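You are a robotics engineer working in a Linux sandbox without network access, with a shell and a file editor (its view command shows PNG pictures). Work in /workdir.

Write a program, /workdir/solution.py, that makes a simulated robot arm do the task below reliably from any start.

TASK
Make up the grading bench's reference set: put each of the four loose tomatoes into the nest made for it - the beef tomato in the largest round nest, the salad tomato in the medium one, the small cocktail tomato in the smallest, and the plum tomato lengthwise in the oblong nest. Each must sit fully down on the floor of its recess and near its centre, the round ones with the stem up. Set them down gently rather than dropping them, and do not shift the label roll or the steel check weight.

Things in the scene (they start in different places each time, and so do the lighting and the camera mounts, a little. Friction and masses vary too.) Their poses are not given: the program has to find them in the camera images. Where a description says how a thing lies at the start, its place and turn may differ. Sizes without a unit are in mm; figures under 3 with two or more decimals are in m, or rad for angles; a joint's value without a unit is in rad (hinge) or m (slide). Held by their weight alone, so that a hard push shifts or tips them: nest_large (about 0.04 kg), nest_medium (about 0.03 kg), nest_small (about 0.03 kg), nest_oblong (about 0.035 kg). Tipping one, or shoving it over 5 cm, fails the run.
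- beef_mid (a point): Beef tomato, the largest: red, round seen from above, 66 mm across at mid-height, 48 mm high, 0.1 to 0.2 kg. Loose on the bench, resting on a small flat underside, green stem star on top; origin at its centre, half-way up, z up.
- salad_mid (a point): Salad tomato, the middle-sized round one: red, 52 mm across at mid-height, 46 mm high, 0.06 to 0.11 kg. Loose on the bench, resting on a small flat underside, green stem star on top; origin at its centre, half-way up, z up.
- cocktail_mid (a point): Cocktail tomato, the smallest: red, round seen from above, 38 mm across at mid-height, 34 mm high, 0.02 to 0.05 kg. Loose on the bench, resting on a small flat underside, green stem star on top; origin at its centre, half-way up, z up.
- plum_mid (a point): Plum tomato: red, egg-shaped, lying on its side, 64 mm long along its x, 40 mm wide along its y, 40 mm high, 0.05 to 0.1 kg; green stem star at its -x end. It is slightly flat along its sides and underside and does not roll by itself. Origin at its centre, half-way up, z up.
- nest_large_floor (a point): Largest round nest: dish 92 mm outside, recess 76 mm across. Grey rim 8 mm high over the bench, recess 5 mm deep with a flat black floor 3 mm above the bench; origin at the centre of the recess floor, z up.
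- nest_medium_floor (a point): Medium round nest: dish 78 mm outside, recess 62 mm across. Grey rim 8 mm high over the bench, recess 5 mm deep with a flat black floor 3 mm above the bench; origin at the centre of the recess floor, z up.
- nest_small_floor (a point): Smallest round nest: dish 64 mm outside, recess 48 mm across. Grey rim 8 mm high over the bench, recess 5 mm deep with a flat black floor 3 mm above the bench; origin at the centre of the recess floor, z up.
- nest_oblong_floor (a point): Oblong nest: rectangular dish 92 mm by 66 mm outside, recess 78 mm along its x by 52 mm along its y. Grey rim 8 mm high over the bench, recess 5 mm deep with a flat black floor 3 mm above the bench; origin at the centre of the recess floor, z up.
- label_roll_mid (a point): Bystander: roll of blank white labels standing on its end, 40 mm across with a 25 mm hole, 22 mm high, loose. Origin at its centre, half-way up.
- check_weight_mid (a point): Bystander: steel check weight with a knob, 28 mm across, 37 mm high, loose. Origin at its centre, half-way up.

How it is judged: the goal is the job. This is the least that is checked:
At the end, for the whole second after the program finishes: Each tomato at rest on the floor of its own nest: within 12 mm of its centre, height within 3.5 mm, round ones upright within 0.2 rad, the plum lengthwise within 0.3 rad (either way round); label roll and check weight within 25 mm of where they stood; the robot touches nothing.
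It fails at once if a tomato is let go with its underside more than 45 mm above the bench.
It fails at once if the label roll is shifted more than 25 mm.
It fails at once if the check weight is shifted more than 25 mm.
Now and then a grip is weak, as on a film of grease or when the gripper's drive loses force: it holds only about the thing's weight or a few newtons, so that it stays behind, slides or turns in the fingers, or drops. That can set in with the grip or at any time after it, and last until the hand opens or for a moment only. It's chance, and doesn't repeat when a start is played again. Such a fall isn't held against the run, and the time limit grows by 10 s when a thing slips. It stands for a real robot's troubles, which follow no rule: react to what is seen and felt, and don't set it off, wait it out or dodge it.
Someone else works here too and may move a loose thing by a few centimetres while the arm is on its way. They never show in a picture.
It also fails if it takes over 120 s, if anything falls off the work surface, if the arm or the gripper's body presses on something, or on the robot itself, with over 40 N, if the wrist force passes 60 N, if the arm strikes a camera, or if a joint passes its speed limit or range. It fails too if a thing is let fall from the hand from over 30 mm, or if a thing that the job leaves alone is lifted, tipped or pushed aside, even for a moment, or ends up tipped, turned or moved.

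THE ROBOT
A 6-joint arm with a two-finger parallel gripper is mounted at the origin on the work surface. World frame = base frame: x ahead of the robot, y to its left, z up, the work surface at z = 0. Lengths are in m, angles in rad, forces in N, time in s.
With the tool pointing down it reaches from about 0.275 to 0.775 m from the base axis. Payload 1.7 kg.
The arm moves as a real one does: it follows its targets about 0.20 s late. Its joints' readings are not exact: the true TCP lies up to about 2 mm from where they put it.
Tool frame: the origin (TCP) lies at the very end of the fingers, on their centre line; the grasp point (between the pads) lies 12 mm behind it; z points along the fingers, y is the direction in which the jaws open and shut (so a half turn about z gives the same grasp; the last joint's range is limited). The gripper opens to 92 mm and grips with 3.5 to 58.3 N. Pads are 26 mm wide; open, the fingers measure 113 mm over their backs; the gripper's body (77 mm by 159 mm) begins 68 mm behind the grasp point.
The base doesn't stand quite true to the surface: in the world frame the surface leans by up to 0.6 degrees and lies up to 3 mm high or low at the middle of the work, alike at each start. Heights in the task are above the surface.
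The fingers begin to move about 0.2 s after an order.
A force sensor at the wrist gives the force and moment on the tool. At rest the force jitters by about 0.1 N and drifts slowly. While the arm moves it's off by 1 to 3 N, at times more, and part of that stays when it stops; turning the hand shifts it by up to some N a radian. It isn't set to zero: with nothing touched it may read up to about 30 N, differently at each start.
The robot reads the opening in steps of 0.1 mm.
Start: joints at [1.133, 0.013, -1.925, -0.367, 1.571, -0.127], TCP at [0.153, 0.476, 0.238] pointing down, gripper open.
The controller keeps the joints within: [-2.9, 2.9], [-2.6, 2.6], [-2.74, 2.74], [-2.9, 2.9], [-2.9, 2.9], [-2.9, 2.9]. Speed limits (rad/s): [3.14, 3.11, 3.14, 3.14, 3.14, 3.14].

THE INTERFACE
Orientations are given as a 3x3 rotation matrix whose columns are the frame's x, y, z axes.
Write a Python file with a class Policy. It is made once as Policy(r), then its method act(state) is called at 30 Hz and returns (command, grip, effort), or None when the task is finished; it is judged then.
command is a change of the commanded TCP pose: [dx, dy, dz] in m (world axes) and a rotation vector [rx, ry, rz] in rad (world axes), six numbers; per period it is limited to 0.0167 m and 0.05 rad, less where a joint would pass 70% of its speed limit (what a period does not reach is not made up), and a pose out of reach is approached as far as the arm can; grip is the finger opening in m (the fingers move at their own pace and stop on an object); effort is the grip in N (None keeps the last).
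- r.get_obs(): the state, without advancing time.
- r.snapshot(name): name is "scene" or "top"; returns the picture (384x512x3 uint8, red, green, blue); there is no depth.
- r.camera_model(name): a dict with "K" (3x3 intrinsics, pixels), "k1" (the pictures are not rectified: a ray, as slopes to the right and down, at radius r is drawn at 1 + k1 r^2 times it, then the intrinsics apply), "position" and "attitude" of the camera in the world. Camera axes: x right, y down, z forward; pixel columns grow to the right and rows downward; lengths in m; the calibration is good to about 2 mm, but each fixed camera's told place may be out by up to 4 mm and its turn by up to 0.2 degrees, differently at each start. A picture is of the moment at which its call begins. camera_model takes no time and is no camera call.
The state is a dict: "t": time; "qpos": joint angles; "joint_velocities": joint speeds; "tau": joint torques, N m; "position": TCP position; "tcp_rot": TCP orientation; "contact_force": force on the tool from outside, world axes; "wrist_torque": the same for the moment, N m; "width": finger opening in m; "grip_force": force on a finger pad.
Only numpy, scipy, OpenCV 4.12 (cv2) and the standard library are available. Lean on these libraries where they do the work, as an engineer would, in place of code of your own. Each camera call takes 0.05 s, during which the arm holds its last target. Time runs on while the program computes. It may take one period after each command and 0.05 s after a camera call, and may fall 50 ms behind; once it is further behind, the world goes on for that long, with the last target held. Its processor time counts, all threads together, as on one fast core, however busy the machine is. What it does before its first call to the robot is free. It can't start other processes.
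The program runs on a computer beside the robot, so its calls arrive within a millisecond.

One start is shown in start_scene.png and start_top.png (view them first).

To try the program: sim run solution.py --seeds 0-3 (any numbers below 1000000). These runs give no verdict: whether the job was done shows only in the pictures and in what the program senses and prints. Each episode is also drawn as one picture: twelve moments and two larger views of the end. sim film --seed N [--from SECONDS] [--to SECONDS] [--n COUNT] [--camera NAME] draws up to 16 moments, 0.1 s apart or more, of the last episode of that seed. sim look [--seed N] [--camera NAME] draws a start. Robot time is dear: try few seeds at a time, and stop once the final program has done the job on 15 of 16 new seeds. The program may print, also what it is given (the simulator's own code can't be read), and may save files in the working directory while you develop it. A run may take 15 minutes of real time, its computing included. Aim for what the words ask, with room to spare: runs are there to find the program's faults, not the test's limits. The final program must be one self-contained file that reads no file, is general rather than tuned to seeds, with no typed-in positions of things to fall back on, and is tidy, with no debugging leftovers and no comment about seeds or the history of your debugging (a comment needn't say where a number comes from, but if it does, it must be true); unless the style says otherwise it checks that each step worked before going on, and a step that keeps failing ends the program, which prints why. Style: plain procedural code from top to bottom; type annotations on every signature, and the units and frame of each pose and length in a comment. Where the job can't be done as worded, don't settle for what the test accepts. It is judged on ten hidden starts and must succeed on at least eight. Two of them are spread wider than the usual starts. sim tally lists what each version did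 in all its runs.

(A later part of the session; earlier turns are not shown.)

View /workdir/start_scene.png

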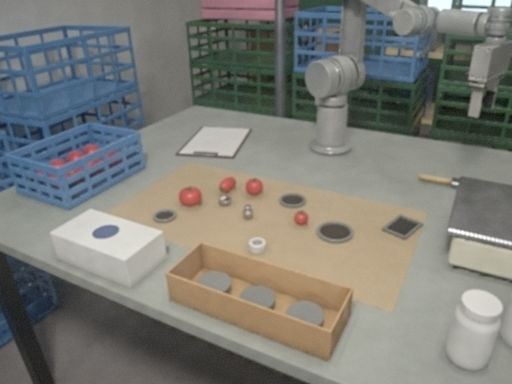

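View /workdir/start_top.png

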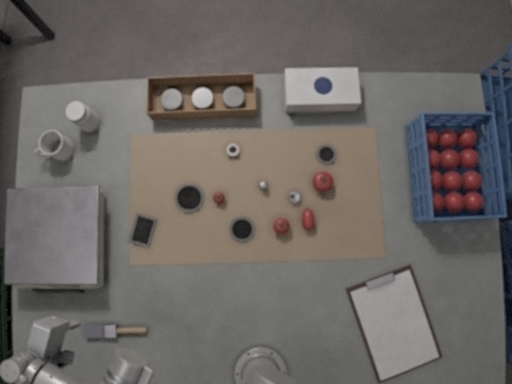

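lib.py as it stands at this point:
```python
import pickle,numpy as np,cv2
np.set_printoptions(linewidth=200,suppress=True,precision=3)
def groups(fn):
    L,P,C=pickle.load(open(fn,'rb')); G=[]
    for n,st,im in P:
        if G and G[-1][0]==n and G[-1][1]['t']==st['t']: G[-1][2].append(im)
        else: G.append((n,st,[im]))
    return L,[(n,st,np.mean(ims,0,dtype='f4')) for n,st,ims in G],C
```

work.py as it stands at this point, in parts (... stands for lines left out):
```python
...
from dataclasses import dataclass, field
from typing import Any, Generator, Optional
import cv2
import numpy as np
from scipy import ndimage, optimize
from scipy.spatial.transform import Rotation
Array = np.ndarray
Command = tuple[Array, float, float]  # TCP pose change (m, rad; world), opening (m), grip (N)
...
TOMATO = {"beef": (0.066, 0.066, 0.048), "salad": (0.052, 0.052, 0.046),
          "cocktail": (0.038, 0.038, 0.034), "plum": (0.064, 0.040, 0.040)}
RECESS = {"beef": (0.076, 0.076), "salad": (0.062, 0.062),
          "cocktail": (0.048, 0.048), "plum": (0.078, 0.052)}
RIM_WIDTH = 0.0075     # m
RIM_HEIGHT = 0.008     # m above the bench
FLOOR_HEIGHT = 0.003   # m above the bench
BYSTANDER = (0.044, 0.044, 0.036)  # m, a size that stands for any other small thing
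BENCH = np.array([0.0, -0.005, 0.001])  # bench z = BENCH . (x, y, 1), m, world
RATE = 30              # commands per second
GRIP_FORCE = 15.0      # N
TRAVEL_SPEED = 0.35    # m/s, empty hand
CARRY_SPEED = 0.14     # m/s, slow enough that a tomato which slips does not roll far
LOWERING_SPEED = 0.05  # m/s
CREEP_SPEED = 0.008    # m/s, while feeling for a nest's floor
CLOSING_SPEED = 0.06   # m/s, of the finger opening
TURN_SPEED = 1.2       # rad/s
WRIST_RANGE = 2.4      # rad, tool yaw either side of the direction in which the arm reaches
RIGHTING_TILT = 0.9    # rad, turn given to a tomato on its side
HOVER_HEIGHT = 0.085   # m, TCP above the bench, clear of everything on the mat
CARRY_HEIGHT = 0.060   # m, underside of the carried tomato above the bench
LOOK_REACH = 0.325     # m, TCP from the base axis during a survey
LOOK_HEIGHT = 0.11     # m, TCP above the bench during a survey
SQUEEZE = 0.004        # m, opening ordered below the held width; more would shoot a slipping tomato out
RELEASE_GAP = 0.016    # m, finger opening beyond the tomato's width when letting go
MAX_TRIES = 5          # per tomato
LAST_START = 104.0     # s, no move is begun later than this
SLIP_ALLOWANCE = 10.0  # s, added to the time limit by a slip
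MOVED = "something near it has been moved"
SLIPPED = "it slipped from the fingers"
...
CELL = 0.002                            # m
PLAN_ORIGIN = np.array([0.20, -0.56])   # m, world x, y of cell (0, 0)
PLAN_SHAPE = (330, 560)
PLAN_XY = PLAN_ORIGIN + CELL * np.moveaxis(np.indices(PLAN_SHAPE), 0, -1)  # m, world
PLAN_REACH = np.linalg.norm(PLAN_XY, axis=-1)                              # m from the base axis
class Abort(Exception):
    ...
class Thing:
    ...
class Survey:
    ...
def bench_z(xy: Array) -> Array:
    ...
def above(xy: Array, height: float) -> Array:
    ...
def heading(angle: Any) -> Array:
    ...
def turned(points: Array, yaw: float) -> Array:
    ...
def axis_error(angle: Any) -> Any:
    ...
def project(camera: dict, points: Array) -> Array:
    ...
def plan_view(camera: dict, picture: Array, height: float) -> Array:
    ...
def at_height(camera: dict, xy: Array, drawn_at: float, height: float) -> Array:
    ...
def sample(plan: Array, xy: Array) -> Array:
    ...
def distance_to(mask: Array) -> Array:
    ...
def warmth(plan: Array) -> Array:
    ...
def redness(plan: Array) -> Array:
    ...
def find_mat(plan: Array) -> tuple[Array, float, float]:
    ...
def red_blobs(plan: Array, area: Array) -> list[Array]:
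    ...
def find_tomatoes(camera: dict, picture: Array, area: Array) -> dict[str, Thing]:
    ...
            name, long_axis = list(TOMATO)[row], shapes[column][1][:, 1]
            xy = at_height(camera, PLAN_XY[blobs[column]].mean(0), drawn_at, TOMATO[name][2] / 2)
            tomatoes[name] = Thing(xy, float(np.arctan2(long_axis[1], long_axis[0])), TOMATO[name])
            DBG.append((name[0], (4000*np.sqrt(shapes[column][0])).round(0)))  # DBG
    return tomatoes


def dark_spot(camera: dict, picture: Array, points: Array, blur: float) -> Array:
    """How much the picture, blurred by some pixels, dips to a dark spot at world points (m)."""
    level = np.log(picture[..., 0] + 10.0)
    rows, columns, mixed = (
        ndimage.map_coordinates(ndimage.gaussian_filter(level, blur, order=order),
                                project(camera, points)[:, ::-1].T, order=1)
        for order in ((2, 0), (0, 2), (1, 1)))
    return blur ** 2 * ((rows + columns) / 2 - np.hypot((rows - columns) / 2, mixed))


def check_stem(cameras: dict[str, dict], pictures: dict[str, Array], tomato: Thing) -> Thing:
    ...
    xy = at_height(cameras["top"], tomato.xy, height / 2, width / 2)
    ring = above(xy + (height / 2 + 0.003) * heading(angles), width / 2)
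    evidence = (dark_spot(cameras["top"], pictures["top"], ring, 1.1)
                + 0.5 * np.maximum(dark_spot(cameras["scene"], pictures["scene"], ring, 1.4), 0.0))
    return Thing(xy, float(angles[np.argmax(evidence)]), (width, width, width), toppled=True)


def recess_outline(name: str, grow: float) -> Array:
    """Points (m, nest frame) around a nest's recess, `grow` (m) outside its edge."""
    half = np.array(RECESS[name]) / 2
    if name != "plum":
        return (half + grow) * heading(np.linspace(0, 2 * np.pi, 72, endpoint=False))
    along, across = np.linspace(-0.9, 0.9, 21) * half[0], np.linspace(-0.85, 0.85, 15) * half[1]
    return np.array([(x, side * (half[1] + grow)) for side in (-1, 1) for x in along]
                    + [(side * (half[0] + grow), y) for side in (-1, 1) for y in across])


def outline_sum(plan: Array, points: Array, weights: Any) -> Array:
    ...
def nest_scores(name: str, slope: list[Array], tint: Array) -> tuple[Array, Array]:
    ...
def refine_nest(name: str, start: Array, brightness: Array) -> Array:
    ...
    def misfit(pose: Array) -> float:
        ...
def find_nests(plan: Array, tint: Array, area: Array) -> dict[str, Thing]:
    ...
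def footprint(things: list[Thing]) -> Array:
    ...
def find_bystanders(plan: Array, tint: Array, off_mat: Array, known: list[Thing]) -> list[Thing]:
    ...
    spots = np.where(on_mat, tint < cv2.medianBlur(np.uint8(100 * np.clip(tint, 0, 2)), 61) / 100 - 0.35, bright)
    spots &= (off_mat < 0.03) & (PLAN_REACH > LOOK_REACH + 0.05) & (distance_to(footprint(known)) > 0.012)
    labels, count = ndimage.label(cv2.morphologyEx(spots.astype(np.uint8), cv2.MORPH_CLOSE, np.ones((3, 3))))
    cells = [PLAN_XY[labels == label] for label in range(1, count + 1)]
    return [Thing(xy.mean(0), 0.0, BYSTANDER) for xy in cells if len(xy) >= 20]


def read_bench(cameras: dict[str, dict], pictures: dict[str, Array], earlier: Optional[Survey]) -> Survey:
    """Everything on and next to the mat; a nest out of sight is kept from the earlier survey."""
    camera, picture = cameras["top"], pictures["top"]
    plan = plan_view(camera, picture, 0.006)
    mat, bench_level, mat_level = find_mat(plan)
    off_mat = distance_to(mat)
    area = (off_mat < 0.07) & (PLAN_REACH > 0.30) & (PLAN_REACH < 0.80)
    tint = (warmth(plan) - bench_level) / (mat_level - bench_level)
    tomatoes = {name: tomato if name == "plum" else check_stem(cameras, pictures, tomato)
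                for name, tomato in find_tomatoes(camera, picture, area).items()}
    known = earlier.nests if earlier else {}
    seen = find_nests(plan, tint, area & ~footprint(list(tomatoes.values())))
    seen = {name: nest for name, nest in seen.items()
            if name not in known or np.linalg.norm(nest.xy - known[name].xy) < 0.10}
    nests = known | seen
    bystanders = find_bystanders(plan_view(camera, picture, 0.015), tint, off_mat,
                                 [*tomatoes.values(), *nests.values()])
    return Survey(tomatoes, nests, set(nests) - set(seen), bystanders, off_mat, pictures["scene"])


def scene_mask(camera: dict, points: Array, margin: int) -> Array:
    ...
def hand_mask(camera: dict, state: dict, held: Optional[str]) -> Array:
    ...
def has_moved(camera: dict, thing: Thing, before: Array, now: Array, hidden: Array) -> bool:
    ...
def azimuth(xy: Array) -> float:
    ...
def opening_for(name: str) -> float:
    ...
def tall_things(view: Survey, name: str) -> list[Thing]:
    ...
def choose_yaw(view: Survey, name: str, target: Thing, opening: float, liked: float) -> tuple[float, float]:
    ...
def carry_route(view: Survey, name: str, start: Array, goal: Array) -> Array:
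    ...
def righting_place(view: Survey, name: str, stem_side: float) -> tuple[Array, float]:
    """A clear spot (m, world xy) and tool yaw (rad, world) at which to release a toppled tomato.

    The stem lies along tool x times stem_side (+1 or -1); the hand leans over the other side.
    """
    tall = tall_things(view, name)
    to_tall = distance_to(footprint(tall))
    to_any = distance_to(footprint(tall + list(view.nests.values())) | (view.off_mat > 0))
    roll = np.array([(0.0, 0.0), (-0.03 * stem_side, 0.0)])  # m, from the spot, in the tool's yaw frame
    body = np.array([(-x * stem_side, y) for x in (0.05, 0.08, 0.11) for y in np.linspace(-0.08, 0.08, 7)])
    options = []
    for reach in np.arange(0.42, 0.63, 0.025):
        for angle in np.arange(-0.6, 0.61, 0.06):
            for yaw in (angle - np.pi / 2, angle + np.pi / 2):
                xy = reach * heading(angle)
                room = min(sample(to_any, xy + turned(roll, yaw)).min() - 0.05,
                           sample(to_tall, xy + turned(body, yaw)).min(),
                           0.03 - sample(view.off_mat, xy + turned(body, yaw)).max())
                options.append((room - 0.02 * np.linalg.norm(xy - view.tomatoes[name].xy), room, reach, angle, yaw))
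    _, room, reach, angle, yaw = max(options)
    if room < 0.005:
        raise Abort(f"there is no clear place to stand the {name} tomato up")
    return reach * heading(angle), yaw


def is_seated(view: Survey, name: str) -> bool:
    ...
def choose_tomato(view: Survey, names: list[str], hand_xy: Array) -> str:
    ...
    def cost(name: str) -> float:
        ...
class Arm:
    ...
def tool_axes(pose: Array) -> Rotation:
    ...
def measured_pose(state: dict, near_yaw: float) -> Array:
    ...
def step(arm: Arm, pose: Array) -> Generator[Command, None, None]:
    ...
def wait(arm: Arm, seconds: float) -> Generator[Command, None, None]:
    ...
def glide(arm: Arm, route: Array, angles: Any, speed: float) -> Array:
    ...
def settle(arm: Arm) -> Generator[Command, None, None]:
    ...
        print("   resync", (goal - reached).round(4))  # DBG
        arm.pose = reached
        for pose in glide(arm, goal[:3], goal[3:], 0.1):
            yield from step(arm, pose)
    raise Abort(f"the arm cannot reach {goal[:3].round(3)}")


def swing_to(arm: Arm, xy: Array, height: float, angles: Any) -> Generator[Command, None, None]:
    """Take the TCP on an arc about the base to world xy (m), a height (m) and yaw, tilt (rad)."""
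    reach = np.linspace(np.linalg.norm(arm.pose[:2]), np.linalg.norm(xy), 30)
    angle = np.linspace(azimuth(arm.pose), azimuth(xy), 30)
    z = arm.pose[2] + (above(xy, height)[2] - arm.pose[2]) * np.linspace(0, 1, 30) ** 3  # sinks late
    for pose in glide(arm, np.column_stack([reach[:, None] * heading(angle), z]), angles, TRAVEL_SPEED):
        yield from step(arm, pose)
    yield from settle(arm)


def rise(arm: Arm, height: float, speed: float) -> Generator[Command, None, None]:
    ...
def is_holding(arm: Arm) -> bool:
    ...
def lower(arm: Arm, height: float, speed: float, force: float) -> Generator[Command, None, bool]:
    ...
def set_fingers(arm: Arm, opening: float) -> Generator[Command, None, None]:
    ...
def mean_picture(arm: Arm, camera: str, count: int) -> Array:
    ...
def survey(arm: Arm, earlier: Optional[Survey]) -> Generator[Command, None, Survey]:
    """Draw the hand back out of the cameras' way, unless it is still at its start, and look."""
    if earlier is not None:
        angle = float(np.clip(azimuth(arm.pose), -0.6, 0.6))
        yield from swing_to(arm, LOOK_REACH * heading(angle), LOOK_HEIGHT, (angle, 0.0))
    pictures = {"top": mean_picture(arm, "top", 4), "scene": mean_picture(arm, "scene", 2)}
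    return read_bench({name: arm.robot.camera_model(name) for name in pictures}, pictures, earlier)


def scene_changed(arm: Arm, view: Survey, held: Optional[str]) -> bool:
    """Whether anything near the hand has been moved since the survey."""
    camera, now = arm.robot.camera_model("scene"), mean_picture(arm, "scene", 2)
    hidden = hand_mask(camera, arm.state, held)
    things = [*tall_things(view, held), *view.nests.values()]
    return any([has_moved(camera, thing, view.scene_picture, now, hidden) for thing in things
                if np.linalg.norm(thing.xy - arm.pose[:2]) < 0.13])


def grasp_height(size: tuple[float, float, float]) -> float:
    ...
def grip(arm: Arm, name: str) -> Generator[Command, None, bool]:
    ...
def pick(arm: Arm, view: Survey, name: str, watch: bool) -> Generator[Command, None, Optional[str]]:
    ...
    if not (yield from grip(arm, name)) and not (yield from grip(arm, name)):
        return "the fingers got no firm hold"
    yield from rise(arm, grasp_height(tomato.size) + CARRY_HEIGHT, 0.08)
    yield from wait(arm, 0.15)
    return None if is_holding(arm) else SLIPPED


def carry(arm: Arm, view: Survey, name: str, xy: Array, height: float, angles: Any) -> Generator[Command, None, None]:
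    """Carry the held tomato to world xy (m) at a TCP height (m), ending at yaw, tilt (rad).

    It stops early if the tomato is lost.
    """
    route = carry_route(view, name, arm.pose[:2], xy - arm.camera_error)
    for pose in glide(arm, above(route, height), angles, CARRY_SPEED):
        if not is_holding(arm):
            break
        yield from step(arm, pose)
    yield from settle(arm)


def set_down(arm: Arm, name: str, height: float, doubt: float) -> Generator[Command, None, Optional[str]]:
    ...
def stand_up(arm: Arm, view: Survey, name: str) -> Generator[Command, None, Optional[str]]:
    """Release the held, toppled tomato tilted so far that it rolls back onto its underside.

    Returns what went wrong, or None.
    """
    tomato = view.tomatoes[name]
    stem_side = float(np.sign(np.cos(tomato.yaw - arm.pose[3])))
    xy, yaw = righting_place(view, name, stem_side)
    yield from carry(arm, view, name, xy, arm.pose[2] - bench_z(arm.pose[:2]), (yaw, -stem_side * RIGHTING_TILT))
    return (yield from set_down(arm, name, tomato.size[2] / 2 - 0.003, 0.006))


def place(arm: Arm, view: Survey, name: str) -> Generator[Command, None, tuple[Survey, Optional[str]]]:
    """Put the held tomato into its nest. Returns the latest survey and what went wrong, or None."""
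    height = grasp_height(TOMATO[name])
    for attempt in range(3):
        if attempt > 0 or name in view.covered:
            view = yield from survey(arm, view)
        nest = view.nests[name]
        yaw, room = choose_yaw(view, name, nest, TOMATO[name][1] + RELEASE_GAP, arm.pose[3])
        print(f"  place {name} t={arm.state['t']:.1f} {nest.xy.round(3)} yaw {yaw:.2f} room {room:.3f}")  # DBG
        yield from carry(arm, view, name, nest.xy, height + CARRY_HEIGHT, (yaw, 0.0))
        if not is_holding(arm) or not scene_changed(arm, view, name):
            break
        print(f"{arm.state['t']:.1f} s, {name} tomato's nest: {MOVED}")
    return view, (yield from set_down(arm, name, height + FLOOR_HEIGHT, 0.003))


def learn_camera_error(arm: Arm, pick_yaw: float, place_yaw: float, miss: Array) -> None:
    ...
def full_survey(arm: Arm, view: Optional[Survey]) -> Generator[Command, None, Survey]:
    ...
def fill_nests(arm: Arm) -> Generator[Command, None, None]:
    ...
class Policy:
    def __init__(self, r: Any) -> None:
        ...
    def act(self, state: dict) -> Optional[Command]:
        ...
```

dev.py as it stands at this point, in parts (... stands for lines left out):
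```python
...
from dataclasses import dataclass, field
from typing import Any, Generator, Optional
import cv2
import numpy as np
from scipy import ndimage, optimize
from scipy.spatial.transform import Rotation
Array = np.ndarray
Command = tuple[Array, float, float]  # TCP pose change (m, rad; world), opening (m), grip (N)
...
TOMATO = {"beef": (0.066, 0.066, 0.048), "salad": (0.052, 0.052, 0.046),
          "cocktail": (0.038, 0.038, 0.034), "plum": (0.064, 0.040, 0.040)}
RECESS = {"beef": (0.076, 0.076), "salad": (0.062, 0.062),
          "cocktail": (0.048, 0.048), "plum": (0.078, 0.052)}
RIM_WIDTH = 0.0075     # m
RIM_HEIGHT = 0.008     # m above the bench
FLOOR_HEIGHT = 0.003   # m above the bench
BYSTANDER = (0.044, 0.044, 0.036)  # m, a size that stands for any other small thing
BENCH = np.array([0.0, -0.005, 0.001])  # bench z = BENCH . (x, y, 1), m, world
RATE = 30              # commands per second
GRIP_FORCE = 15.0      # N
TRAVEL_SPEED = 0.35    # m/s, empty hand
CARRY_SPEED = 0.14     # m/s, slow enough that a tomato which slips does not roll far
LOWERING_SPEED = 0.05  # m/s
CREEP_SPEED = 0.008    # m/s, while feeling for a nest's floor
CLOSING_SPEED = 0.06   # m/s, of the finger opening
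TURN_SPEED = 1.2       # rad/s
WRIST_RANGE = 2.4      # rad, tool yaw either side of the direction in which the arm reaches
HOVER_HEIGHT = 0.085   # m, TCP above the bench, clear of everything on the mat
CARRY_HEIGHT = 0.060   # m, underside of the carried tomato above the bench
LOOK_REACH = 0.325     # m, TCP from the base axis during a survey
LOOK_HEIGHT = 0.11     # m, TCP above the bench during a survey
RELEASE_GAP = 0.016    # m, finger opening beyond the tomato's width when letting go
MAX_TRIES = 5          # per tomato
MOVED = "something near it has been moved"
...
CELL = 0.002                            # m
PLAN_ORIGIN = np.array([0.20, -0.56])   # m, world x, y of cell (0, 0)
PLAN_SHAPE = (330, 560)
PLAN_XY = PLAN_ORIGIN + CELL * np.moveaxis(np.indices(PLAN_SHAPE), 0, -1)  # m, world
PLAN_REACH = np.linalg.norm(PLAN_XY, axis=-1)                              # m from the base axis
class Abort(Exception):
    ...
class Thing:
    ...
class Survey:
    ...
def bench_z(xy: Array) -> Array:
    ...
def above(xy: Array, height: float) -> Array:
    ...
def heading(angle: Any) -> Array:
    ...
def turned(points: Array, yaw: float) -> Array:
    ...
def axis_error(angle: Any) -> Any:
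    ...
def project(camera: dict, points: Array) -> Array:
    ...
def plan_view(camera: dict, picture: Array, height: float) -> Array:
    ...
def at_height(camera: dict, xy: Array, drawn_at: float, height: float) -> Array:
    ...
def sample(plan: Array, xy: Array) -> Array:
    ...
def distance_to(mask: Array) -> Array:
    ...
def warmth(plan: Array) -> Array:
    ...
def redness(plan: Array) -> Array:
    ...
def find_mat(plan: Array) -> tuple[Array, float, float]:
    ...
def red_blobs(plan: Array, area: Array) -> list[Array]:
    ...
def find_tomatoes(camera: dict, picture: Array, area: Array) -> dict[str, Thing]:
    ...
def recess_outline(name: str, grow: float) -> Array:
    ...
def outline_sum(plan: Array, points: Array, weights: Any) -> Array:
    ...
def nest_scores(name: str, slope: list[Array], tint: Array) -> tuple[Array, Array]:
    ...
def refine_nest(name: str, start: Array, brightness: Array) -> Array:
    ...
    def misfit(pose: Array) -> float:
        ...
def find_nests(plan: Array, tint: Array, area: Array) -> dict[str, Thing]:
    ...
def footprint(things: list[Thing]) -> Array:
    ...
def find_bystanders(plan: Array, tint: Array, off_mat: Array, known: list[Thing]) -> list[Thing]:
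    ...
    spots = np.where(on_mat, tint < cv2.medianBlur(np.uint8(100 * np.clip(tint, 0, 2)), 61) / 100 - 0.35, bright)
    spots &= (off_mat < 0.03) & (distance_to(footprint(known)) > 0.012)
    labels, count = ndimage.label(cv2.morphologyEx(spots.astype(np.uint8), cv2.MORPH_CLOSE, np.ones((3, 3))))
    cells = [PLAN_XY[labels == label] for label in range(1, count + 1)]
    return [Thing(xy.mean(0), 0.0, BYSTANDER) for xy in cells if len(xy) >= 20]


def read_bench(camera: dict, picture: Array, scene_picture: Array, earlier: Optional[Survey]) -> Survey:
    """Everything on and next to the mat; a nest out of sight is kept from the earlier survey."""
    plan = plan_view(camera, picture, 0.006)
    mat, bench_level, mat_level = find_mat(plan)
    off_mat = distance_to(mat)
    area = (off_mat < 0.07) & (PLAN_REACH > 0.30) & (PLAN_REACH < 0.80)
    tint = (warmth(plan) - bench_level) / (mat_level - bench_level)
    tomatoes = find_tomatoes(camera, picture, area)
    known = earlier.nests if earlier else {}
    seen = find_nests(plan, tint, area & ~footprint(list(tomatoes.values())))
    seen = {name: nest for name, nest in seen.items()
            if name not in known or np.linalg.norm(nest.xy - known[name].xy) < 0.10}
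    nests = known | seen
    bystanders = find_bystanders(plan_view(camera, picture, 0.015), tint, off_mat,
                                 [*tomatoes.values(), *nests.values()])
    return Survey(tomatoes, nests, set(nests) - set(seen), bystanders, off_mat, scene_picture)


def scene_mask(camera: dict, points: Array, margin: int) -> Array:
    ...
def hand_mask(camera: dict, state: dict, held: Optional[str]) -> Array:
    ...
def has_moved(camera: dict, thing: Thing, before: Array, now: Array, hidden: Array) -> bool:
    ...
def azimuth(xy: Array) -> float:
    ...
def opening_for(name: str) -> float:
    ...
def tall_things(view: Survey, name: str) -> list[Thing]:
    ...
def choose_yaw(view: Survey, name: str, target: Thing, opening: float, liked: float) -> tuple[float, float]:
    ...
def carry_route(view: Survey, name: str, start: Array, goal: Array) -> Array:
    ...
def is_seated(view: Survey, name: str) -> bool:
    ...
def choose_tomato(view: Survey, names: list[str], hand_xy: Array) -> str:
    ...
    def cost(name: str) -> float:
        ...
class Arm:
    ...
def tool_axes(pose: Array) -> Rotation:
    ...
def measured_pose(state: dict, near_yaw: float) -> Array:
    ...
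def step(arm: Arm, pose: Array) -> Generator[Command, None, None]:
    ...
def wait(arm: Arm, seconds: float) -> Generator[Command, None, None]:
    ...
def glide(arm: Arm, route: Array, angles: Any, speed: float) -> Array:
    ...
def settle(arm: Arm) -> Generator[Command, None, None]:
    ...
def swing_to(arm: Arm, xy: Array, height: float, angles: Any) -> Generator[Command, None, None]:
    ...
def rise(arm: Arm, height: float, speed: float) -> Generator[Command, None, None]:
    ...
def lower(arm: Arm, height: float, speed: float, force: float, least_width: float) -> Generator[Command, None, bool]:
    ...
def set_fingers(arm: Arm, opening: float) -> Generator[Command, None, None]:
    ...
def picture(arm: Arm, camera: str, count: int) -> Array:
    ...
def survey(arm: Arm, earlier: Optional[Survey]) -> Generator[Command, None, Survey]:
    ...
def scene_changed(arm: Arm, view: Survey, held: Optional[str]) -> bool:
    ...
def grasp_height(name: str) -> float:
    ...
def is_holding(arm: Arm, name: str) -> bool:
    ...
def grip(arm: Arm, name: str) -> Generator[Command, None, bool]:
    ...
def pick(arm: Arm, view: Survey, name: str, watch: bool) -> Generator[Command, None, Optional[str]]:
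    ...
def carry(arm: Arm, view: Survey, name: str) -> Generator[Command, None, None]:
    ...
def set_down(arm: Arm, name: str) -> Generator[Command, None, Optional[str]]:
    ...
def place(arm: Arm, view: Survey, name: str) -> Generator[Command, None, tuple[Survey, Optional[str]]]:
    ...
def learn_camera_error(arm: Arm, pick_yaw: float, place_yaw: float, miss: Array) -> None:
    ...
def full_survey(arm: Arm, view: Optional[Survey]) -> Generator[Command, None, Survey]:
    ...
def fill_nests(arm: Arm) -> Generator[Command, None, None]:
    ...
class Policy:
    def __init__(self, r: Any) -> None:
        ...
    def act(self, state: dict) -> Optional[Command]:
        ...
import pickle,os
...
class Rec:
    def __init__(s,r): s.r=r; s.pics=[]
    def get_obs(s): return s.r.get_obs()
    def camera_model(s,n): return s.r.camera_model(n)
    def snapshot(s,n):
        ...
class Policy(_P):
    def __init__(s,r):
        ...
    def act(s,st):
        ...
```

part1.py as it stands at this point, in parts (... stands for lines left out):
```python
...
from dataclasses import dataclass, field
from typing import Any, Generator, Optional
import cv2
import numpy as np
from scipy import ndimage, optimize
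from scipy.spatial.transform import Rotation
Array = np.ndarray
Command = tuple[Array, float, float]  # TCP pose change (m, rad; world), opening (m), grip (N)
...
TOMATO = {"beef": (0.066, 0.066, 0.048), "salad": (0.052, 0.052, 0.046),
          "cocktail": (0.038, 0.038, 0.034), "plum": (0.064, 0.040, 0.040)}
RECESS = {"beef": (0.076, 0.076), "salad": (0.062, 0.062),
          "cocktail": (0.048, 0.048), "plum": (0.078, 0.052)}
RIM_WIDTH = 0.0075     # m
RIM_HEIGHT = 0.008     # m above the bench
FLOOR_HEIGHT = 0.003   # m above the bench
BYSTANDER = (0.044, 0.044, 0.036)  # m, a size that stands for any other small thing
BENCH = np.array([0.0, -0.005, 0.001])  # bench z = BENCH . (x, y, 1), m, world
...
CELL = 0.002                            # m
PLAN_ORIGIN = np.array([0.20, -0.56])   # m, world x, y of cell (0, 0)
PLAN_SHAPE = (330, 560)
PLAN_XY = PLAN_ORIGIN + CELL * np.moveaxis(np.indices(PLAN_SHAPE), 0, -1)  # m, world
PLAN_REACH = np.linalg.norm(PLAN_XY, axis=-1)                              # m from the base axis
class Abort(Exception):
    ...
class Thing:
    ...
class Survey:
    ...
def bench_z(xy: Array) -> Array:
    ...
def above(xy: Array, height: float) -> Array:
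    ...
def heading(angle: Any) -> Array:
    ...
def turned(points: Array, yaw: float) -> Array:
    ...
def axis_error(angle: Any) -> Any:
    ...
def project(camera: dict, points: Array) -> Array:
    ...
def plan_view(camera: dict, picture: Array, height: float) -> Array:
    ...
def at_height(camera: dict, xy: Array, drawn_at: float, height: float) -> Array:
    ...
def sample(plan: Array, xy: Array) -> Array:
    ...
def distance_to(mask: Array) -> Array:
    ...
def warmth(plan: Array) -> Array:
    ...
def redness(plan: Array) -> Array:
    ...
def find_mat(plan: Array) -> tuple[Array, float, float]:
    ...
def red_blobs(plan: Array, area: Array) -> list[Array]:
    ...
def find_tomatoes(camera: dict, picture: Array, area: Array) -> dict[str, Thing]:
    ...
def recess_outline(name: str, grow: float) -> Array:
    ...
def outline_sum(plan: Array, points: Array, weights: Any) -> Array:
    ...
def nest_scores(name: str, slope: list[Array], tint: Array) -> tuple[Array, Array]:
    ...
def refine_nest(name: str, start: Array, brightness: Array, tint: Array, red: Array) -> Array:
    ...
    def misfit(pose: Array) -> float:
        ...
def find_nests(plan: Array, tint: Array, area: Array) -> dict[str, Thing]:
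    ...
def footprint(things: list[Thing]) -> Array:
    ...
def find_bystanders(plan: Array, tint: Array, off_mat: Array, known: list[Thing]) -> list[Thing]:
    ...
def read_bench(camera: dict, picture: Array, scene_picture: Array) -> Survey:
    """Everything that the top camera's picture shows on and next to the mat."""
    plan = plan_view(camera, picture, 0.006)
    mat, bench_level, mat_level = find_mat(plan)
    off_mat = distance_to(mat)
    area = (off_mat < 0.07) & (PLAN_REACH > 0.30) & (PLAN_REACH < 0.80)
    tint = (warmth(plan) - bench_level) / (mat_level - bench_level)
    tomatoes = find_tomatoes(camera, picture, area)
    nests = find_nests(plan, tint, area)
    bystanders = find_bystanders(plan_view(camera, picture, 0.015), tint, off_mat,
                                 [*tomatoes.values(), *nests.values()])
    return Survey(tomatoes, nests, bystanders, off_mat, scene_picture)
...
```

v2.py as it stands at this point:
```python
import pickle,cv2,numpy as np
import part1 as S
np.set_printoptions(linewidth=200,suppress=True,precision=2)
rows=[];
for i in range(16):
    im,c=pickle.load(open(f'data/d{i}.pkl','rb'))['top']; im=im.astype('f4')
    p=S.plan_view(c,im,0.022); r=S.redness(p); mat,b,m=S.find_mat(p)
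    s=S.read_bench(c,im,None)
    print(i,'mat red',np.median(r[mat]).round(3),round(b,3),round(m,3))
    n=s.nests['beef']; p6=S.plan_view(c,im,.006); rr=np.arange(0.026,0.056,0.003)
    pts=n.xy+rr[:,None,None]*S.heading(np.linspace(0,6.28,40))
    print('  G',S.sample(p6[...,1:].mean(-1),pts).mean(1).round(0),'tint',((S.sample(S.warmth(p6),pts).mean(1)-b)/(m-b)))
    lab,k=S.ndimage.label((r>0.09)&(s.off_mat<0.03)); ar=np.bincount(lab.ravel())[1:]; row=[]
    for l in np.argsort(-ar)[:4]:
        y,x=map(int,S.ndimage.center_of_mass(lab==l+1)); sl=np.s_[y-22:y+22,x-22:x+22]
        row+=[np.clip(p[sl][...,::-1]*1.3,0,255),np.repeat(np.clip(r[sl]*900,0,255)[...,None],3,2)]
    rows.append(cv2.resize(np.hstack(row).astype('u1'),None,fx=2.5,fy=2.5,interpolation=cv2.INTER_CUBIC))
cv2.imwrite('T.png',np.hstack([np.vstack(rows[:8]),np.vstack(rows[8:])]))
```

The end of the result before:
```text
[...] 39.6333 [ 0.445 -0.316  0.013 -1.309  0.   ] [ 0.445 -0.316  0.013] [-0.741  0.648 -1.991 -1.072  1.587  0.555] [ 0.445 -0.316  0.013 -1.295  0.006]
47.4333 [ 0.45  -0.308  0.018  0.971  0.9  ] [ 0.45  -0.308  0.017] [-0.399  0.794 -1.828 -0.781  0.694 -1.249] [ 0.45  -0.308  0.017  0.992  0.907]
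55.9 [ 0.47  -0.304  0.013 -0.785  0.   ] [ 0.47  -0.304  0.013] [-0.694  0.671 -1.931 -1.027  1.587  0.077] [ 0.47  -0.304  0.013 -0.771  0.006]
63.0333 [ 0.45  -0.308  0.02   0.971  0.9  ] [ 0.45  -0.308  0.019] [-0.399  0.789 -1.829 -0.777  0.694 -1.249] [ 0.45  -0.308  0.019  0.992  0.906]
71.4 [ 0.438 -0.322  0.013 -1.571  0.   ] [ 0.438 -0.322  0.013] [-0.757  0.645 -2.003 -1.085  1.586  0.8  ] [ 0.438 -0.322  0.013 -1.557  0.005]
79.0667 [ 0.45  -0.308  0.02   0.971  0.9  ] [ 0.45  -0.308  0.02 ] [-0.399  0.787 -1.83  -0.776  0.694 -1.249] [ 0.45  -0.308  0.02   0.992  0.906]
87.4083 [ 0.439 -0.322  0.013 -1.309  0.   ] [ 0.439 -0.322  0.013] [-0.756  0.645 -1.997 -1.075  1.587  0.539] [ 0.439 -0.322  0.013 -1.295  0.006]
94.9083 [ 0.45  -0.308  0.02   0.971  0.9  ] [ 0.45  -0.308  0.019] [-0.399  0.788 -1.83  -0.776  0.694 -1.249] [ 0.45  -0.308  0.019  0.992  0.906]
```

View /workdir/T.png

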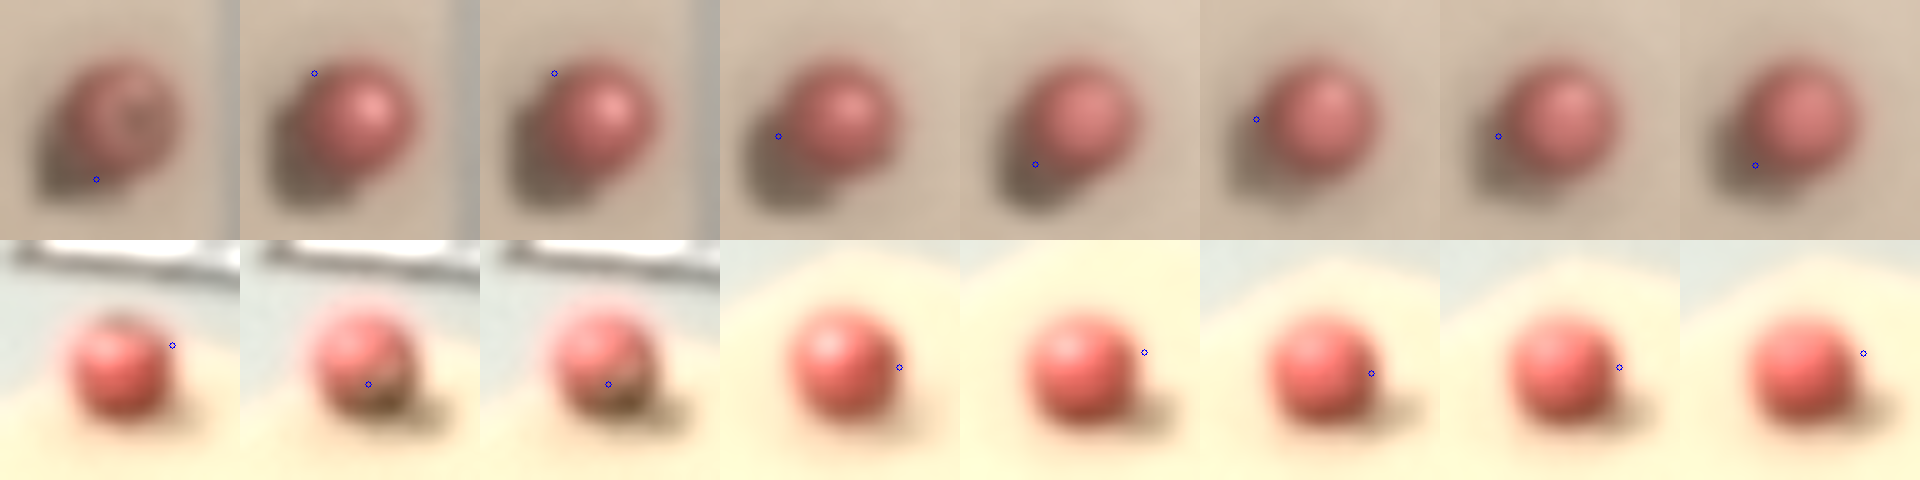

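```bash
cd /workdir; cat > v5.py <<'E'
from lib import *
import work as S
from scipy import ndimage
cases=[(10,6,'beef',-1.27),(10,6,'salad',1.07),(10,4,'salad',1.07),(10,6,'cocktail',1.75),(11,2,'cocktail',.83),(11,3,'cocktail',-2.17),(12,2,'beef',-1.27),(13,2,'salad',-1.31)]
a=np.arange(24)*np.pi/12
for fn,k,n,true in cases:
    L,G,C=groups(f'logs/l{fn}.pkl'); g=[g for g in G if g[0]=='top'][k]; sc=[h for h in G if h[0]=='scene' and h[1]['t']==g[1]['t']][0][2]
    v=S.read_bench(C,{'top':g[2],'scene':sc},None); t=v.tomatoes[n]; _,W,H=S.TOMATO[n]
    print(n,'true idx',round(true%(2*np.pi)*12/np.pi,1),'now',round(t.yaw*12/np.pi))
    f=lambda x:' '.join(f'{q:4.1f}' for q in x)
    print('idx   ',f(np.arange(24)))
    for r in(.001,.004):
      ring=S.above(t.xy+(H/2+r)*S.heading(a),W/2)
      print('R',r,f(100*S.dark_spot(C['top'],g[2],ring,.9)))
    ring=S.above(t.xy+(H/2)*S.heading(a),W/2)
    u=S.project(C['scene'],ring); col=np.stack([ndimage.map_coordinates(sc[...,i],u[:,::-1].T,order=1) for i in range(3)],-1)
    facing=np.cos(a-S.azimuth(C['scene']['position'][:2]-t.xy))
    print('red   ',f(np.where(facing>0,10*S.redness(col),0))); print('scdark',f(100*S.dark_spot(C['scene'],sc,ring,1.4)))
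E
python3 v5.py
```

```text
beef true idx 19.1 now 17
idx     0.0  1.0  2.0  3.0  4.0  5.0  6.0  7.0  8.0  9.0 10.0 11.0 12.0 13.0 14.0 15.0 16.0 17.0 18.0 19.0 20.0 21.0 22.0 23.0
R 0.001 -0.4 -0.3 -0.5 -0.3 -0.3 -0.4 -0.7 -0.2 -0.1 -0.6 -0.5 -0.1 -0.0 -0.6 -1.0 -0.3 -0.4  0.4 -1.9  2.2 -1.4  0.4 -0.8 -0.5
R 0.004  0.4  0.2 -0.1  0.0 -0.2 -1.0 -0.9 -0.6 -0.6 -0.8 -1.2 -0.7  0.3 -0.2 -0.5 -0.1 -0.1  0.9 -1.8  1.7 -0.7  0.7 -0.3 -0.2
red     1.6  1.6  1.5  1.5  1.3  1.0  0.8  0.8  0.0  0.0  0.0  0.0  0.0  0.0  0.0  0.0  0.0  0.0  0.0  0.0  0.8  1.0  1.3  1.6
scdark -2.2 -2.7 -0.9  1.1  1.7 -1.3 -3.3 -3.3 -2.4 -0.7 -1.0 -2.1 -0.4 -1.0 -1.7 -1.7 -0.3  1.1 -2.3 -5.8 -2.9 -0.0 -0.2 -1.1
salad true idx 4.1 now 2
idx     0.0  1.0  2.0  3.0  4.0  5.0  6.0  7.0  8.0  9.0 10.0 11.0 12.0 13.0 14.0 15.0 16.0 17.0 18.0 19.0 20.0 21.0 22.0 23.0
R 0.001 -0.3 -1.0  1.3 -0.5  1.3  0.1  0.3 -1.1 -0.5  0.2 -0.7 -0.3 -0.0 -0.2  0.1 -0.9  0.0  0.6 -0.5 -0.0  0.2 -0.1  0.4  0.1
R 0.004 -0.1 -0.9  0.4 -0.5  0.8 -0.2  0.1 -0.7 -0.6  0.4 -0.6 -0.5 -0.7 -1.2 -1.3 -1.2 -0.2  0.5 -0.1  0.2  0.5  0.3  0.5  0.0
red     0.7  1.0  1.2  1.1  0.9  0.8  0.9  1.1  1.2  0.0  0.0  0.0  0.0  0.0  0.0  0.0  0.0  0.0  0.0  0.0  0.0  0.4  0.4  0.5
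scdark  0.1  1.0  0.4 -0.9  0.2  1.9  2.2  1.4  0.7  0.1 -0.2 -0.7 -0.8 -1.9 -2.2 -3.3 -3.4 -0.7 -0.0 -1.5 -6.0 -6.2 -5.2 -3.6
salad true idx 4.1 now 2
idx     0.0  1.0  2.0  3.0  4.0  5.0  6.0  7.0  8.0  9.0 10.0 11.0 12.0 13.0 14.0 15.0 16.0 17.0 18.0 19.0 20.0 21.0 22.0 23.0
R 0.001 -0.5 -0.6  1.1 -0.1  1.1  0.1  0.5 -1.1 -0.6  0.1 -0.6 -0.3  0.1 -0.5  0.4 -1.0 -0.4  0.8 -0.3 -0.0 -0.2  0.4  0.0  0.2
R 0.004 -0.4 -0.5  0.5 -0.2  0.7 -0.1  0.1 -0.9 -0.5  0.4 -0.6 -0.5 -0.5 -1.2 -1.5 -1.1 -0.3  0.6 -0.0  0.2  0.1  0.6  0.4  0.3
red     0.7  1.0  1.2  1.0  0.9  0.8  0.9  1.0  1.1  0.0  0.0  0.0  0.0  0.0  0.0  0.0  0.0  0.0  0.0  0.0  0.0  0.4  0.5  0.5
scdark  0.5  0.8  0.9 -1.3  0.4  2.1  2.1  1.3  0.5  0.1 -0.2 -0.7 -0.7 -2.0 -2.5 -2.9 -3.3 -0.4  0.2 -1.2 -5.6 -6.1 -5.0 -3.1
cocktail true idx 6.7 now 6
idx     0.0  1.0  2.0  3.0  4.0  5.0  6.0  7.0  8.0  9.0 10.0 11.0 12.0 13.0 14.0 15.0 16.0 17.0 18.0 19.0 20.0 21.0 22.0 23.0
R 0.001  0.3 -0.3  0.0 -0.3 -0.6 -0.5  1.2  1.4 -1.2 -0.3 -0.5 -0.5 -0.1 -0.3 -0.3 -0.1 -0.2  0.1  0.9  0.4  0.1  0.8 -0.2 -0.2
R 0.004 -0.7 -1.0 -0.8 -0.4 -0.4 -0.4  1.4  1.2 -0.9  0.0 -0.1 -0.4 -0.2 -0.5 -0.9 -0.5 -0.2  0.1  0.8  0.2  0.3  0.4 -0.5 -0.3
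red     0.7  1.0  1.1  1.3  1.3  1.2  1.1  1.0  0.9  0.0  0.0  0.0  0.0  0.0  0.0  0.0  0.0  0.0  0.0  0.0  0.0  0.5  0.6  0.6
scdark  1.2  2.9  2.4  1.7  0.0 -1.1 -0.1  0.8  1.2  1.3  0.9 -0.6 -4.1 -4.3 -2.7 -1.7 -0.7 -0.3 -0.5 -2.0 -3.3 -3.1 -2.3 -1.1
cocktail true idx 3.2 now 3
idx     0.0  1.0  2.0  3.0  4.0  5.0  6.0  7.0  8.0  9.0 10.0 11.0 12.0 13.0 14.0 15.0 16.0 17.0 18.0 19.0 20.0 21.0 22.0 23.0
R 0.001 -0.4 -0.7  0.2  2.0  0.4 -1.0  0.5 -0.4 -0.3  0.3  0.5  0.5 -0.9 -0.4 -1.1 -1.0 -0.7  0.1  0.3  0.2 -0.0  0.1 -0.1 -0.2
R 0.004 -1.4 -2.2 -2.0 -0.4 -0.1 -1.3  1.8  0.1  0.3  0.7  0.7  1.5 -0.9 -2.5 -2.6 -2.2 -2.2 -2.3 -2.2 -1.6 -1.3 -0.8 -1.1 -1.4
red     1.5  1.7  1.6  1.4  1.2  1.2  1.2  1.1  1.0  0.0  0.0  0.0  0.0  0.0  0.0  0.0  0.0  0.0  0.0  0.0  0.0  0.7  0.8  1.1
scdark -4.1 -2.5 -1.1  0.5 -0.5 -3.0 -3.1 -3.2 -3.1 -2.8 -2.1 -1.4 -1.8 -3.4 -5.2 -5.9 -5.4 -4.4 -3.6 -3.3 -3.6 -4.1 -4.8 -5.1
cocktail true idx 15.7 now 7
idx     0.0  1.0  2.0  3.0  4.0  5.0  6.0  7.0  8.0  9.0 10.0 11.0 12.0 13.0 14.0 15.0 16.0 17.0 18.0 19.0 20.0 21.0 22.0 23.0
R 0.001  0.0 -0.1  0.1  0.6  0.2 -1.5 -0.4  1.0 -0.0 -0.3  0.1 -0.2 -0.9 -0.8 -0.1  1.8  1.0 -0.5  0.2  0.1 -0.1  0.6 -0.2  0.3
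R 0.004 -1.7 -1.9 -1.7 -1.6 -1.6 -1.6  0.5  1.5  0.2  0.3  0.5  0.0 -1.3 -2.1 -1.3 -0.3 -0.6 -1.1 -0.9 -1.3 -1.0 -1.1 -1.6 -1.8
red     1.7  2.0  2.2  2.4  2.4  2.2  2.0  1.6  1.3  0.0  0.0  0.0  0.0  0.0  0.0  0.0  0.0  0.0  0.0  0.0  0.0  1.0  1.1  1.3
scdark -1.8 -1.7 -1.8 -1.6 -0.8  1.0  1.9  2.3  2.1  1.6  1.5  1.0 -1.2 -3.8 -5.9 -6.6 -5.2 -3.4 -2.1 -1.8 -2.1 -2.3 -2.2 -2.0
beef true idx 19.1 now 19
idx     0.0  1.0  2.0  3.0  4.0  5.0  6.0  7.0  8.0  9.0 10.0 11.0 12.0 13.0 14.0 15.0 16.0 17.0 18.0 19.0 20.0 21.0 22.0 23.0
R 0.001 -0.7 -0.7 -0.4 -0.1 -0.3 -0.5 -0.1 -0.0 -0.0 -0.5 -0.5  0.1 -0.6 -0.4 -0.3 -1.2  0.2 -1.6  0.5  0.7 -0.2  0.2 -0.4 -0.5
R 0.004  0.2 -0.4  0.0  0.1 -0.5 -0.9 -0.4 -0.4 -0.2 -0.5 -1.0 -0.1 -0.4  0.2 -0.2 -0.4  0.5 -1.8  0.7  1.8 -0.3  0.8 -0.3  0.2
red     1.7  1.6  1.6  1.6  1.3  1.0  0.8  0.7  0.0  0.0  0.0  0.0  0.0  0.0  0.0  0.0  0.0  0.0  0.0  0.0  0.8  1.1  1.4  1.6
scdark -1.7 -2.3 -0.4  1.5  0.7 -1.3 -3.0 -3.3 -3.1 -1.8 -0.9 -1.5 -0.9 -0.7 -1.6 -2.0 -0.7  0.6 -2.1 -3.6 -4.0 -1.6  0.0 -0.9
salad true idx 19.0 now 17
idx     0.0  1.0  2.0  3.0  4.0  5.0  6.0  7.0  8.0  9.0 10.0 11.0 12.0 13.0 14.0 15.0 16.0 17.0 18.0 19.0 20.0 21.0 22.0 23.0
R 0.001 -0.4 -0.1 -0.1 -0.1 -0.0  0.0 -0.9 -1.7 -2.1 -0.4  1.5 -0.5 -0.7  0.3 -0.2 -1.3 -0.0  0.7  0.3 -0.4 -0.9  1.0 -0.7 -0.1
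R 0.004 -1.5 -1.2 -1.0 -0.6 -0.8 -1.3 -1.7 -2.3 -3.0 -2.8 -2.2 -1.1 -2.0  0.1 -0.3 -0.8  0.0  1.3 -0.5 -1.6 -3.2 -2.0 -1.9 -1.4
red     2.6  2.7  2.6  2.6  2.5  2.1  1.6  1.4  0.0  0.0  0.0  0.0  0.0  0.0  0.0  0.0  0.0  0.0  0.0  0.0  1.0  1.3  1.8  2.3
scdark -2.4 -3.0 -2.9 -2.1 -1.3 -0.8 -0.5 -0.5 -0.8 -0.8 -0.9 -2.0 -2.0 -1.7 -1.7 -2.4 -1.0 -0.3  0.4  0.4 -1.5 -0.5 -1.0 -1.9
```

```bash
cd /workdir; cat > v6.py <<'E'
from lib import *
import work as S
cases=[(10,6,'beef',-1.27),(10,2,'beef',-1.27),(10,6,'salad',1.07),(10,4,'salad',1.07),(10,6,'cocktail',1.75),(11,1,'cocktail',.83),(11,2,'cocktail',.83),(11,3,'cocktail',-2.17),(12,1,'beef',-1.27),(12,2,'beef',-1.27),(13,1,'salad',-1.31),(13,2,'salad',-1.31)]
a=np.arange(48)*np.pi/24; R={}
for fn,k,n,true in cases:
    L,G,C=groups(f'logs/l{fn}.pkl'); g=[g for g in G if g[0]=='top'][k]
    t=S.read_bench(C,{'top':g[2],'scene':g[2]},None).tomatoes[n]; _,W,H=S.TOMATO[n]
    for ch,im in(('R',g[2]),('L',np.repeat(g[2].mean(-1,keepdims=True),3,2))):
     for b in(.7,.9,1.1):
      for r in(0,.001,.002,.003):
        e=S.dark_spot(C['top'],im,S.above(t.xy+(H/2+r)*S.heading(a),W/2),b)
        R.setdefault((ch,b,r),[]).append(abs((a[e.argmax()]-true+np.pi)%(2*np.pi)-np.pi))
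for k,v in R.items(): print(k,np.round(v,1),(np.array(v)<.6).sum())
E
python3 v6.py
```

```text
('R', 0.7, 0) [0.1 0.1 0.2 0.5 0.  0.1 0.1 0.1 0.5 0.2 2.4 2.4] 10
('R', 0.7, 0.001) [0.1 0.1 0.5 0.5 0.  0.1 0.1 0.2 0.3 0.2 2.4 2.4] 10
('R', 0.7, 0.002) [0.1 0.  0.  0.5 0.  0.1 0.1 0.2 0.3 0.  0.4 2.4] 11
('R', 0.7, 0.003) [0.1 0.1 0.  0.5 0.  1.9 1.9 2.3 0.  0.  0.5 0.5] 9
('R', 0.9, 0) [0.  0.  0.  0.2 0.  0.1 0.1 0.1 0.2 0.2 2.4 2.4] 10
('R', 0.9, 0.001) [0.  0.  0.5 0.5 0.  0.  0.  0.2 0.3 0.2 2.4 2.4] 10
('R', 0.9, 0.002) [0.1 0.  0.  0.  0.  0.  0.  0.2 0.3 0.  0.4 0.4] 12
('R', 0.9, 0.003) [0.1 0.1 0.  0.5 0.  1.9 1.9 2.3 0.  0.  0.5 0.5] 9
('R', 1.1, 0) [0.  0.  0.  0.2 0.  0.  0.  0.1 0.2 0.2 2.4 2.4] 10
('R', 1.1, 0.001) [0.  0.  0.  0.  0.  0.  0.  0.2 0.2 0.2 0.4 0.4] 12
('R', 1.1, 0.002) [0.  0.  0.  0.  0.  0.  0.  2.3 0.2 0.2 0.4 0.4] 11
('R', 1.1, 0.003) [0.1 0.1 0.  2.9 0.  1.9 1.9 2.3 0.  0.  0.4 0.5] 8
('L', 0.7, 0) [0.1 0.1 0.5 0.5 0.  0.1 0.1 0.1 0.8 0.8 2.4 2.4] 8
('L', 0.7, 0.001) [0.1 0.  0.5 0.5 0.  0.1 0.1 0.2 0.8 0.8 2.4 2.4] 8
('L', 0.7, 0.002) [0.1 0.  0.  0.5 0.  0.1 0.1 2.3 0.8 0.  0.9 0.7] 8
('L', 0.7, 0.003) [0.1 0.1 2.1 1.3 0.  0.9 1.9 2.3 0.  0.  0.9 0.7] 5
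('L', 0.9, 0) [0.  0.  0.5 0.5 0.  0.1 0.1 0.1 0.8 0.8 2.4 2.4] 8
('L', 0.9, 0.001) [0.  0.  0.5 0.5 0.  0.  0.  0.2 0.8 0.2 2.4 2.4] 9
('L', 0.9, 0.002) [0.  0.  0.  0.5 0.  0.  0.1 2.3 0.8 0.  0.9 0.5] 9
('L', 0.9, 0.003) [0.1 0.1 2.1 1.5 0.  0.9 0.9 2.3 1.  0.  0.5 0.5] 6
('L', 1.1, 0) [0.  0.  0.5 0.5 0.  0.  0.  0.1 0.8 0.8 2.4 2.4] 8
('L', 1.1, 0.001) [0.  0.  0.5 0.5 0.  0.  0.  0.2 1.  0.2 0.4 2.4] 10
('L', 1.1, 0.002) [0.  0.  0.  0.5 0.  0.  0.9 2.3 1.  1.  0.5 0.5] 8
('L', 1.1, 0.003) [0.1 0.1 2.1 1.5 0.  0.9 0.9 2.3 1.  1.  0.5 0.5] 5
```

```bash
cd /workdir; python3 - <<'E'
s=open('work.py').read()
def rep(a,b):
    global s
    assert s.count(a)==1,(s.count(a),a); s=s.replace(a,b)
def between(a,b,new):
    global s
    i=s.index(a); j=s.index(b,i); s=s[:i]+new+s[j:]
between('def dark_spot','def recess_outline','''def dark_spots(picture: Array) -> Array:
    """For every pixel, how much the red channel dips there in all directions, as at a stem."""
    level = np.log(picture[..., 0] + 10.0)
    rows, columns, mixed = (ndimage.gaussian_filter(level, 1.0, order=order) for order in ((2, 0), (0, 2), (1, 1)))
    return (rows + columns) / 2 - np.hypot((rows - columns) / 2, mixed)


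def check_stem(camera: dict, spots: Array, tomato: Thing) -> Thing:
    """The round tomato unchanged if its stem shows on top, otherwise marked as toppled."""
    _, width, height = tomato.size
    angles = np.linspace(0, 2 * np.pi, 48, endpoint=False)
    crown = above(tomato.xy + np.concatenate([share * height * heading(angles) for share in (0.03, 0.09, 0.15)]), height)
    DBG.append(('stem', (100*ndimage.map_coordinates(spots, project(camera, crown).T[::-1], order=1).max()).round(1)))  # DBG
    if ndimage.map_coordinates(spots, project(camera, crown).T[::-1], order=1).max() > 0.003:
        return tomato
    xy = at_height(camera, tomato.xy, height / 2, width / 2)
    ring = above(xy + (height / 2 + 0.0015) * heading(angles), width / 2)
    stem = np.argmax(ndimage.map_coordinates(spots, project(camera, ring).T[::-1], order=1))
    return Thing(xy, float(angles[stem]), (width, width, width), toppled=True)


''')
rep("def read_bench(cameras: dict[str, dict], pictures: dict[str, Array], earlier","def read_bench(camera: dict, picture: Array, scene_picture: Array, earlier")
rep("    camera, picture = cameras[\"top\"], pictures[\"top\"]\n","")
rep("    tomatoes = {name: tomato if","    spots = dark_spots(picture)\n    tomatoes = {name: tomato if")
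rep("check_stem(cameras, pictures, tomato)","check_stem(camera, spots, tomato)")
rep("off_mat, pictures[\"scene\"])","off_mat, scene_picture)")
between('    pictures = {"top"','\n\n\ndef scene_changed','''    top, scene = mean_picture(arm, "top", 4), mean_picture(arm, "scene", 2)
    return read_bench(arm.robot.camera_model("top"), top, scene, earlier)''')
rep("RIGHTING_TILT = 0.9 ","RIGHTING_TILT = 1.15")
rep("for x in (0.05, 0.08, 0.11) for y in np.linspace(-0.08, 0.08, 7)])","for x in (0.06, 0.09, 0.12, 0.15) for y in np.linspace(-0.08, 0.08, 7)])\n    wrist = np.array([-0.26 * stem_side, 0.0])")
rep("0.03 - sample(view.off_mat, xy + turned(body, yaw)).max())","0.04 - sample(view.off_mat, xy + turned(np.vstack([body, wrist]), yaw)).max())")
rep('''    yield from carry(arm, view, name, xy, arm.pose[2] - bench_z(arm.pose[:2]), (yaw, -stem_side * RIGHTING_TILT))
''','''    yield from carry(arm, view, name, xy, grasp_height(tomato.size) + CARRY_HEIGHT, yaw)
    for pose in glide(arm, arm.pose[:3], (arm.pose[3], -stem_side * RIGHTING_TILT * is_holding(arm)), CARRY_SPEED):
        yield from step(arm, pose)
    yield from settle(arm)
''')
rep("height: float, angles: Any) -> Generator[Command, None, None]:\n    \"\"\"Carry the held tomato to world xy (m) at a TCP height (m), ending at yaw, tilt (rad).","height: float, yaw: float) -> Generator[Command, None, None]:\n    \"\"\"Carry the held tomato to world xy (m) at a TCP height (m), turning to a yaw (rad, world).")
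rep("above(route, height), angles, CARRY","above(route, height), (yaw, 0.0), CARRY")
rep("height + CARRY_HEIGHT, (yaw, 0.0))","height + CARRY_HEIGHT, yaw)")
rep("tomato.size[2] / 2 - 0.003, 0.006","tomato.size[2] / 2 - 0.005, 0.007")
open('work.py','w').write(s)
import work as S,pickle
for i in range(16):
    im,c=pickle.load(open(f'data/d{i}.pkl','rb'))['top']; S.DBG.clear(); v=S.read_bench(c,im.astype('f4'),None,None)
    print([float(d[1]) for d in S.DBG if d[0]=='stem'],end=' ')
    for n in('beef','cocktail'):
        try: print(S.righting_place(v,n,1)[0].round(2),end=' ')
        except S.Abort: print('none',end=' ')
    print()
E
(cat work.py exp3.py tail.py; echo "NAME='cocktail'") > dev2.py; sim run dev2.py --seeds 15
```

```text
[3.5999999046325684, 2.799999952316284, 2.799999952316284] [0.42 0.16] [0.42 0.16] 
[3.5999999046325684, 3.299999952316284, 1.2999999523162842] [ 0.41 -0.08] [ 0.42 -0.25] 
[3.0, 3.4000000953674316, 2.4000000953674316] [0.41 0.18] [ 0.44 -0.17] 
[3.4000000953674316, 4.199999809265137, 3.0] [0.45 0.14] [0.45 0.14] 
[3.0999999046325684, 3.4000000953674316, 2.700000047683716] [ 0.54 -0.24] [0.45 0.14] 
[5.400000095367432, 4.900000095367432, 2.299999952316284] [0.42 0.16] [ 0.47 -0.32] 
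[2.299999952316284, 1.600000023841858, 1.2999999523162842] [0.42 0.16] [0.42 0.16] 
[4.0, 2.299999952316284, 3.0999999046325684] [ 0.42 -0.03] [ 0.42 -0.03] 
[2.5999999046325684, 2.5999999046325684, 2.200000047683716] [ 0.45 -0.31] [ 0.42 -0.25] 
[4.0, 2.5999999046325684, 1.5] [0.44 0.17] [0.42 0.05] 
[1.899999976158142, 3.4000000953674316, 3.0999999046325684] [0.4  0.12] [0.4  0.12] 
[3.0, 3.200000047683716, 2.5999999046325684] [ 0.42 -0.05] [ 0.47 -0.32] 
[4.0, 4.300000190734863, 2.5] [ 0.47 -0.32] [0.43 0.29] 
[2.200000047683716, 3.9000000953674316, 2.0999999046325684] [ 0.42 -0.  ] [ 0.42 -0.  ] 
[3.5, 4.0, 2.9000000953674316] [ 0.39 -0.21] [0.42 0.03] 
[3.0999999046325684, 2.5, 2.5999999046325684] [ 0.44 -0.17] [ 0.44 -0.17] 
seed 15: ran (119.31 s, 7.67 s of it while the program computed)
  peaks (forces smoothed over 0.04 s; joint_speed as a share of its limit): {'wrist_N': 6.34, 'joint_speed': 0.69}
  printed:
    logs/l14.pkl
       width 0.0368 grip 15.0
       touch v=0.008 h=0.0160 goal 0.0110 F=1.6 w=0.0368
    toppled on purpose toward 0.8271091314591301
      pick cocktail t=17.3 [ 0.397 -0.361] yaw 0.79 room 0.192 TOPPLED 0.79
       width 0.0369 grip 15.0
    25.5 s, cocktail tomato: its stem is not up, standing it up
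       touch v=0.008 h=0.0174 goal 0.0070 F=3.1 w=0.0369
       resync [-0.0222  0.0115  0.0028 -0.0371  0.0416]
      => miss [ -36.3 -118.2] yaw -1.08 cam [0. 0.] 3 2.5 2.7 1.4
      pick cocktail t=36.5 [ 0.436 -0.181] yaw -0.26 room 0.045 
       width 0.0369 grip 15.0
      place cocktail t=42.9 [ 0.472 -0.062] yaw -0.26 room 0.038
       touch v=0.008 h=0.0136 goal 0.0100 F=4.4 w=0.0369
      => miss [1.3 1.5] yaw -1.45 cam [0.4 1.4] 4 2.5 2.1 3.4
      pick plum t=49.8 [0.439 0.059] yaw 0.33 room 0.049 
       width 0.0406 grip 14.8
      place plum t=56.0 [ 0.658 -0.036] yaw 0.18 room 0.059
       touch v=0.008 h=0.0138 goal 0.0100 F=3.6 w=0.0406
      => miss [ 1.1 -0.7] yaw -0.02 cam [1.  0.9] 3 2.3 2.5 3.5
      pick beef t=64.3 [0.684 0.094] yaw 0.34 room 0.054 
       width 0.0654 grip 15.0
      place beef t=71.2 [0.498 0.328] yaw 0.34 room 0.066
       touch v=0.008 h=0.0153 goal 0.0120 F=3.1 w=0.0654
      => miss [-0.1  1.1] yaw 1.43 cam [0.4 1.2] 3 2.0 2.3 3.4
      pick salad t=79.7 [0.661 0.258] yaw -0.02 room 0.117 
       width 0.0512 grip 15.0
      place salad t=86.7 [ 0.619 -0.287] yaw -0.02 room 0.093
       touch v=0.008 h=0.0153 goal 0.0110 F=2.6 w=0.0512
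      => miss [-6.1  0.1] yaw 1.50 cam [0.4 1.2] 3 2.2 6.8 3.2
      pick salad t=97.3 [ 0.613 -0.287] yaw -0.44 room 0.102 
       width 0.0512 grip 15.0
      place salad t=106.1 [ 0.619 -0.287] yaw -0.44 room 0.108
       touch v=0.008 h=0.0147 goal 0.0110 F=3.2 w=0.0512
      => miss [ 5.  -1.7] yaw -0.83 cam [0.7 1.3] 3 1.8 3.9 3.4
    116.9 s: all four tomatoes are in their nests
seed 15 drawn, picture: /workdir/pics/film_32_15.png
1 run
```

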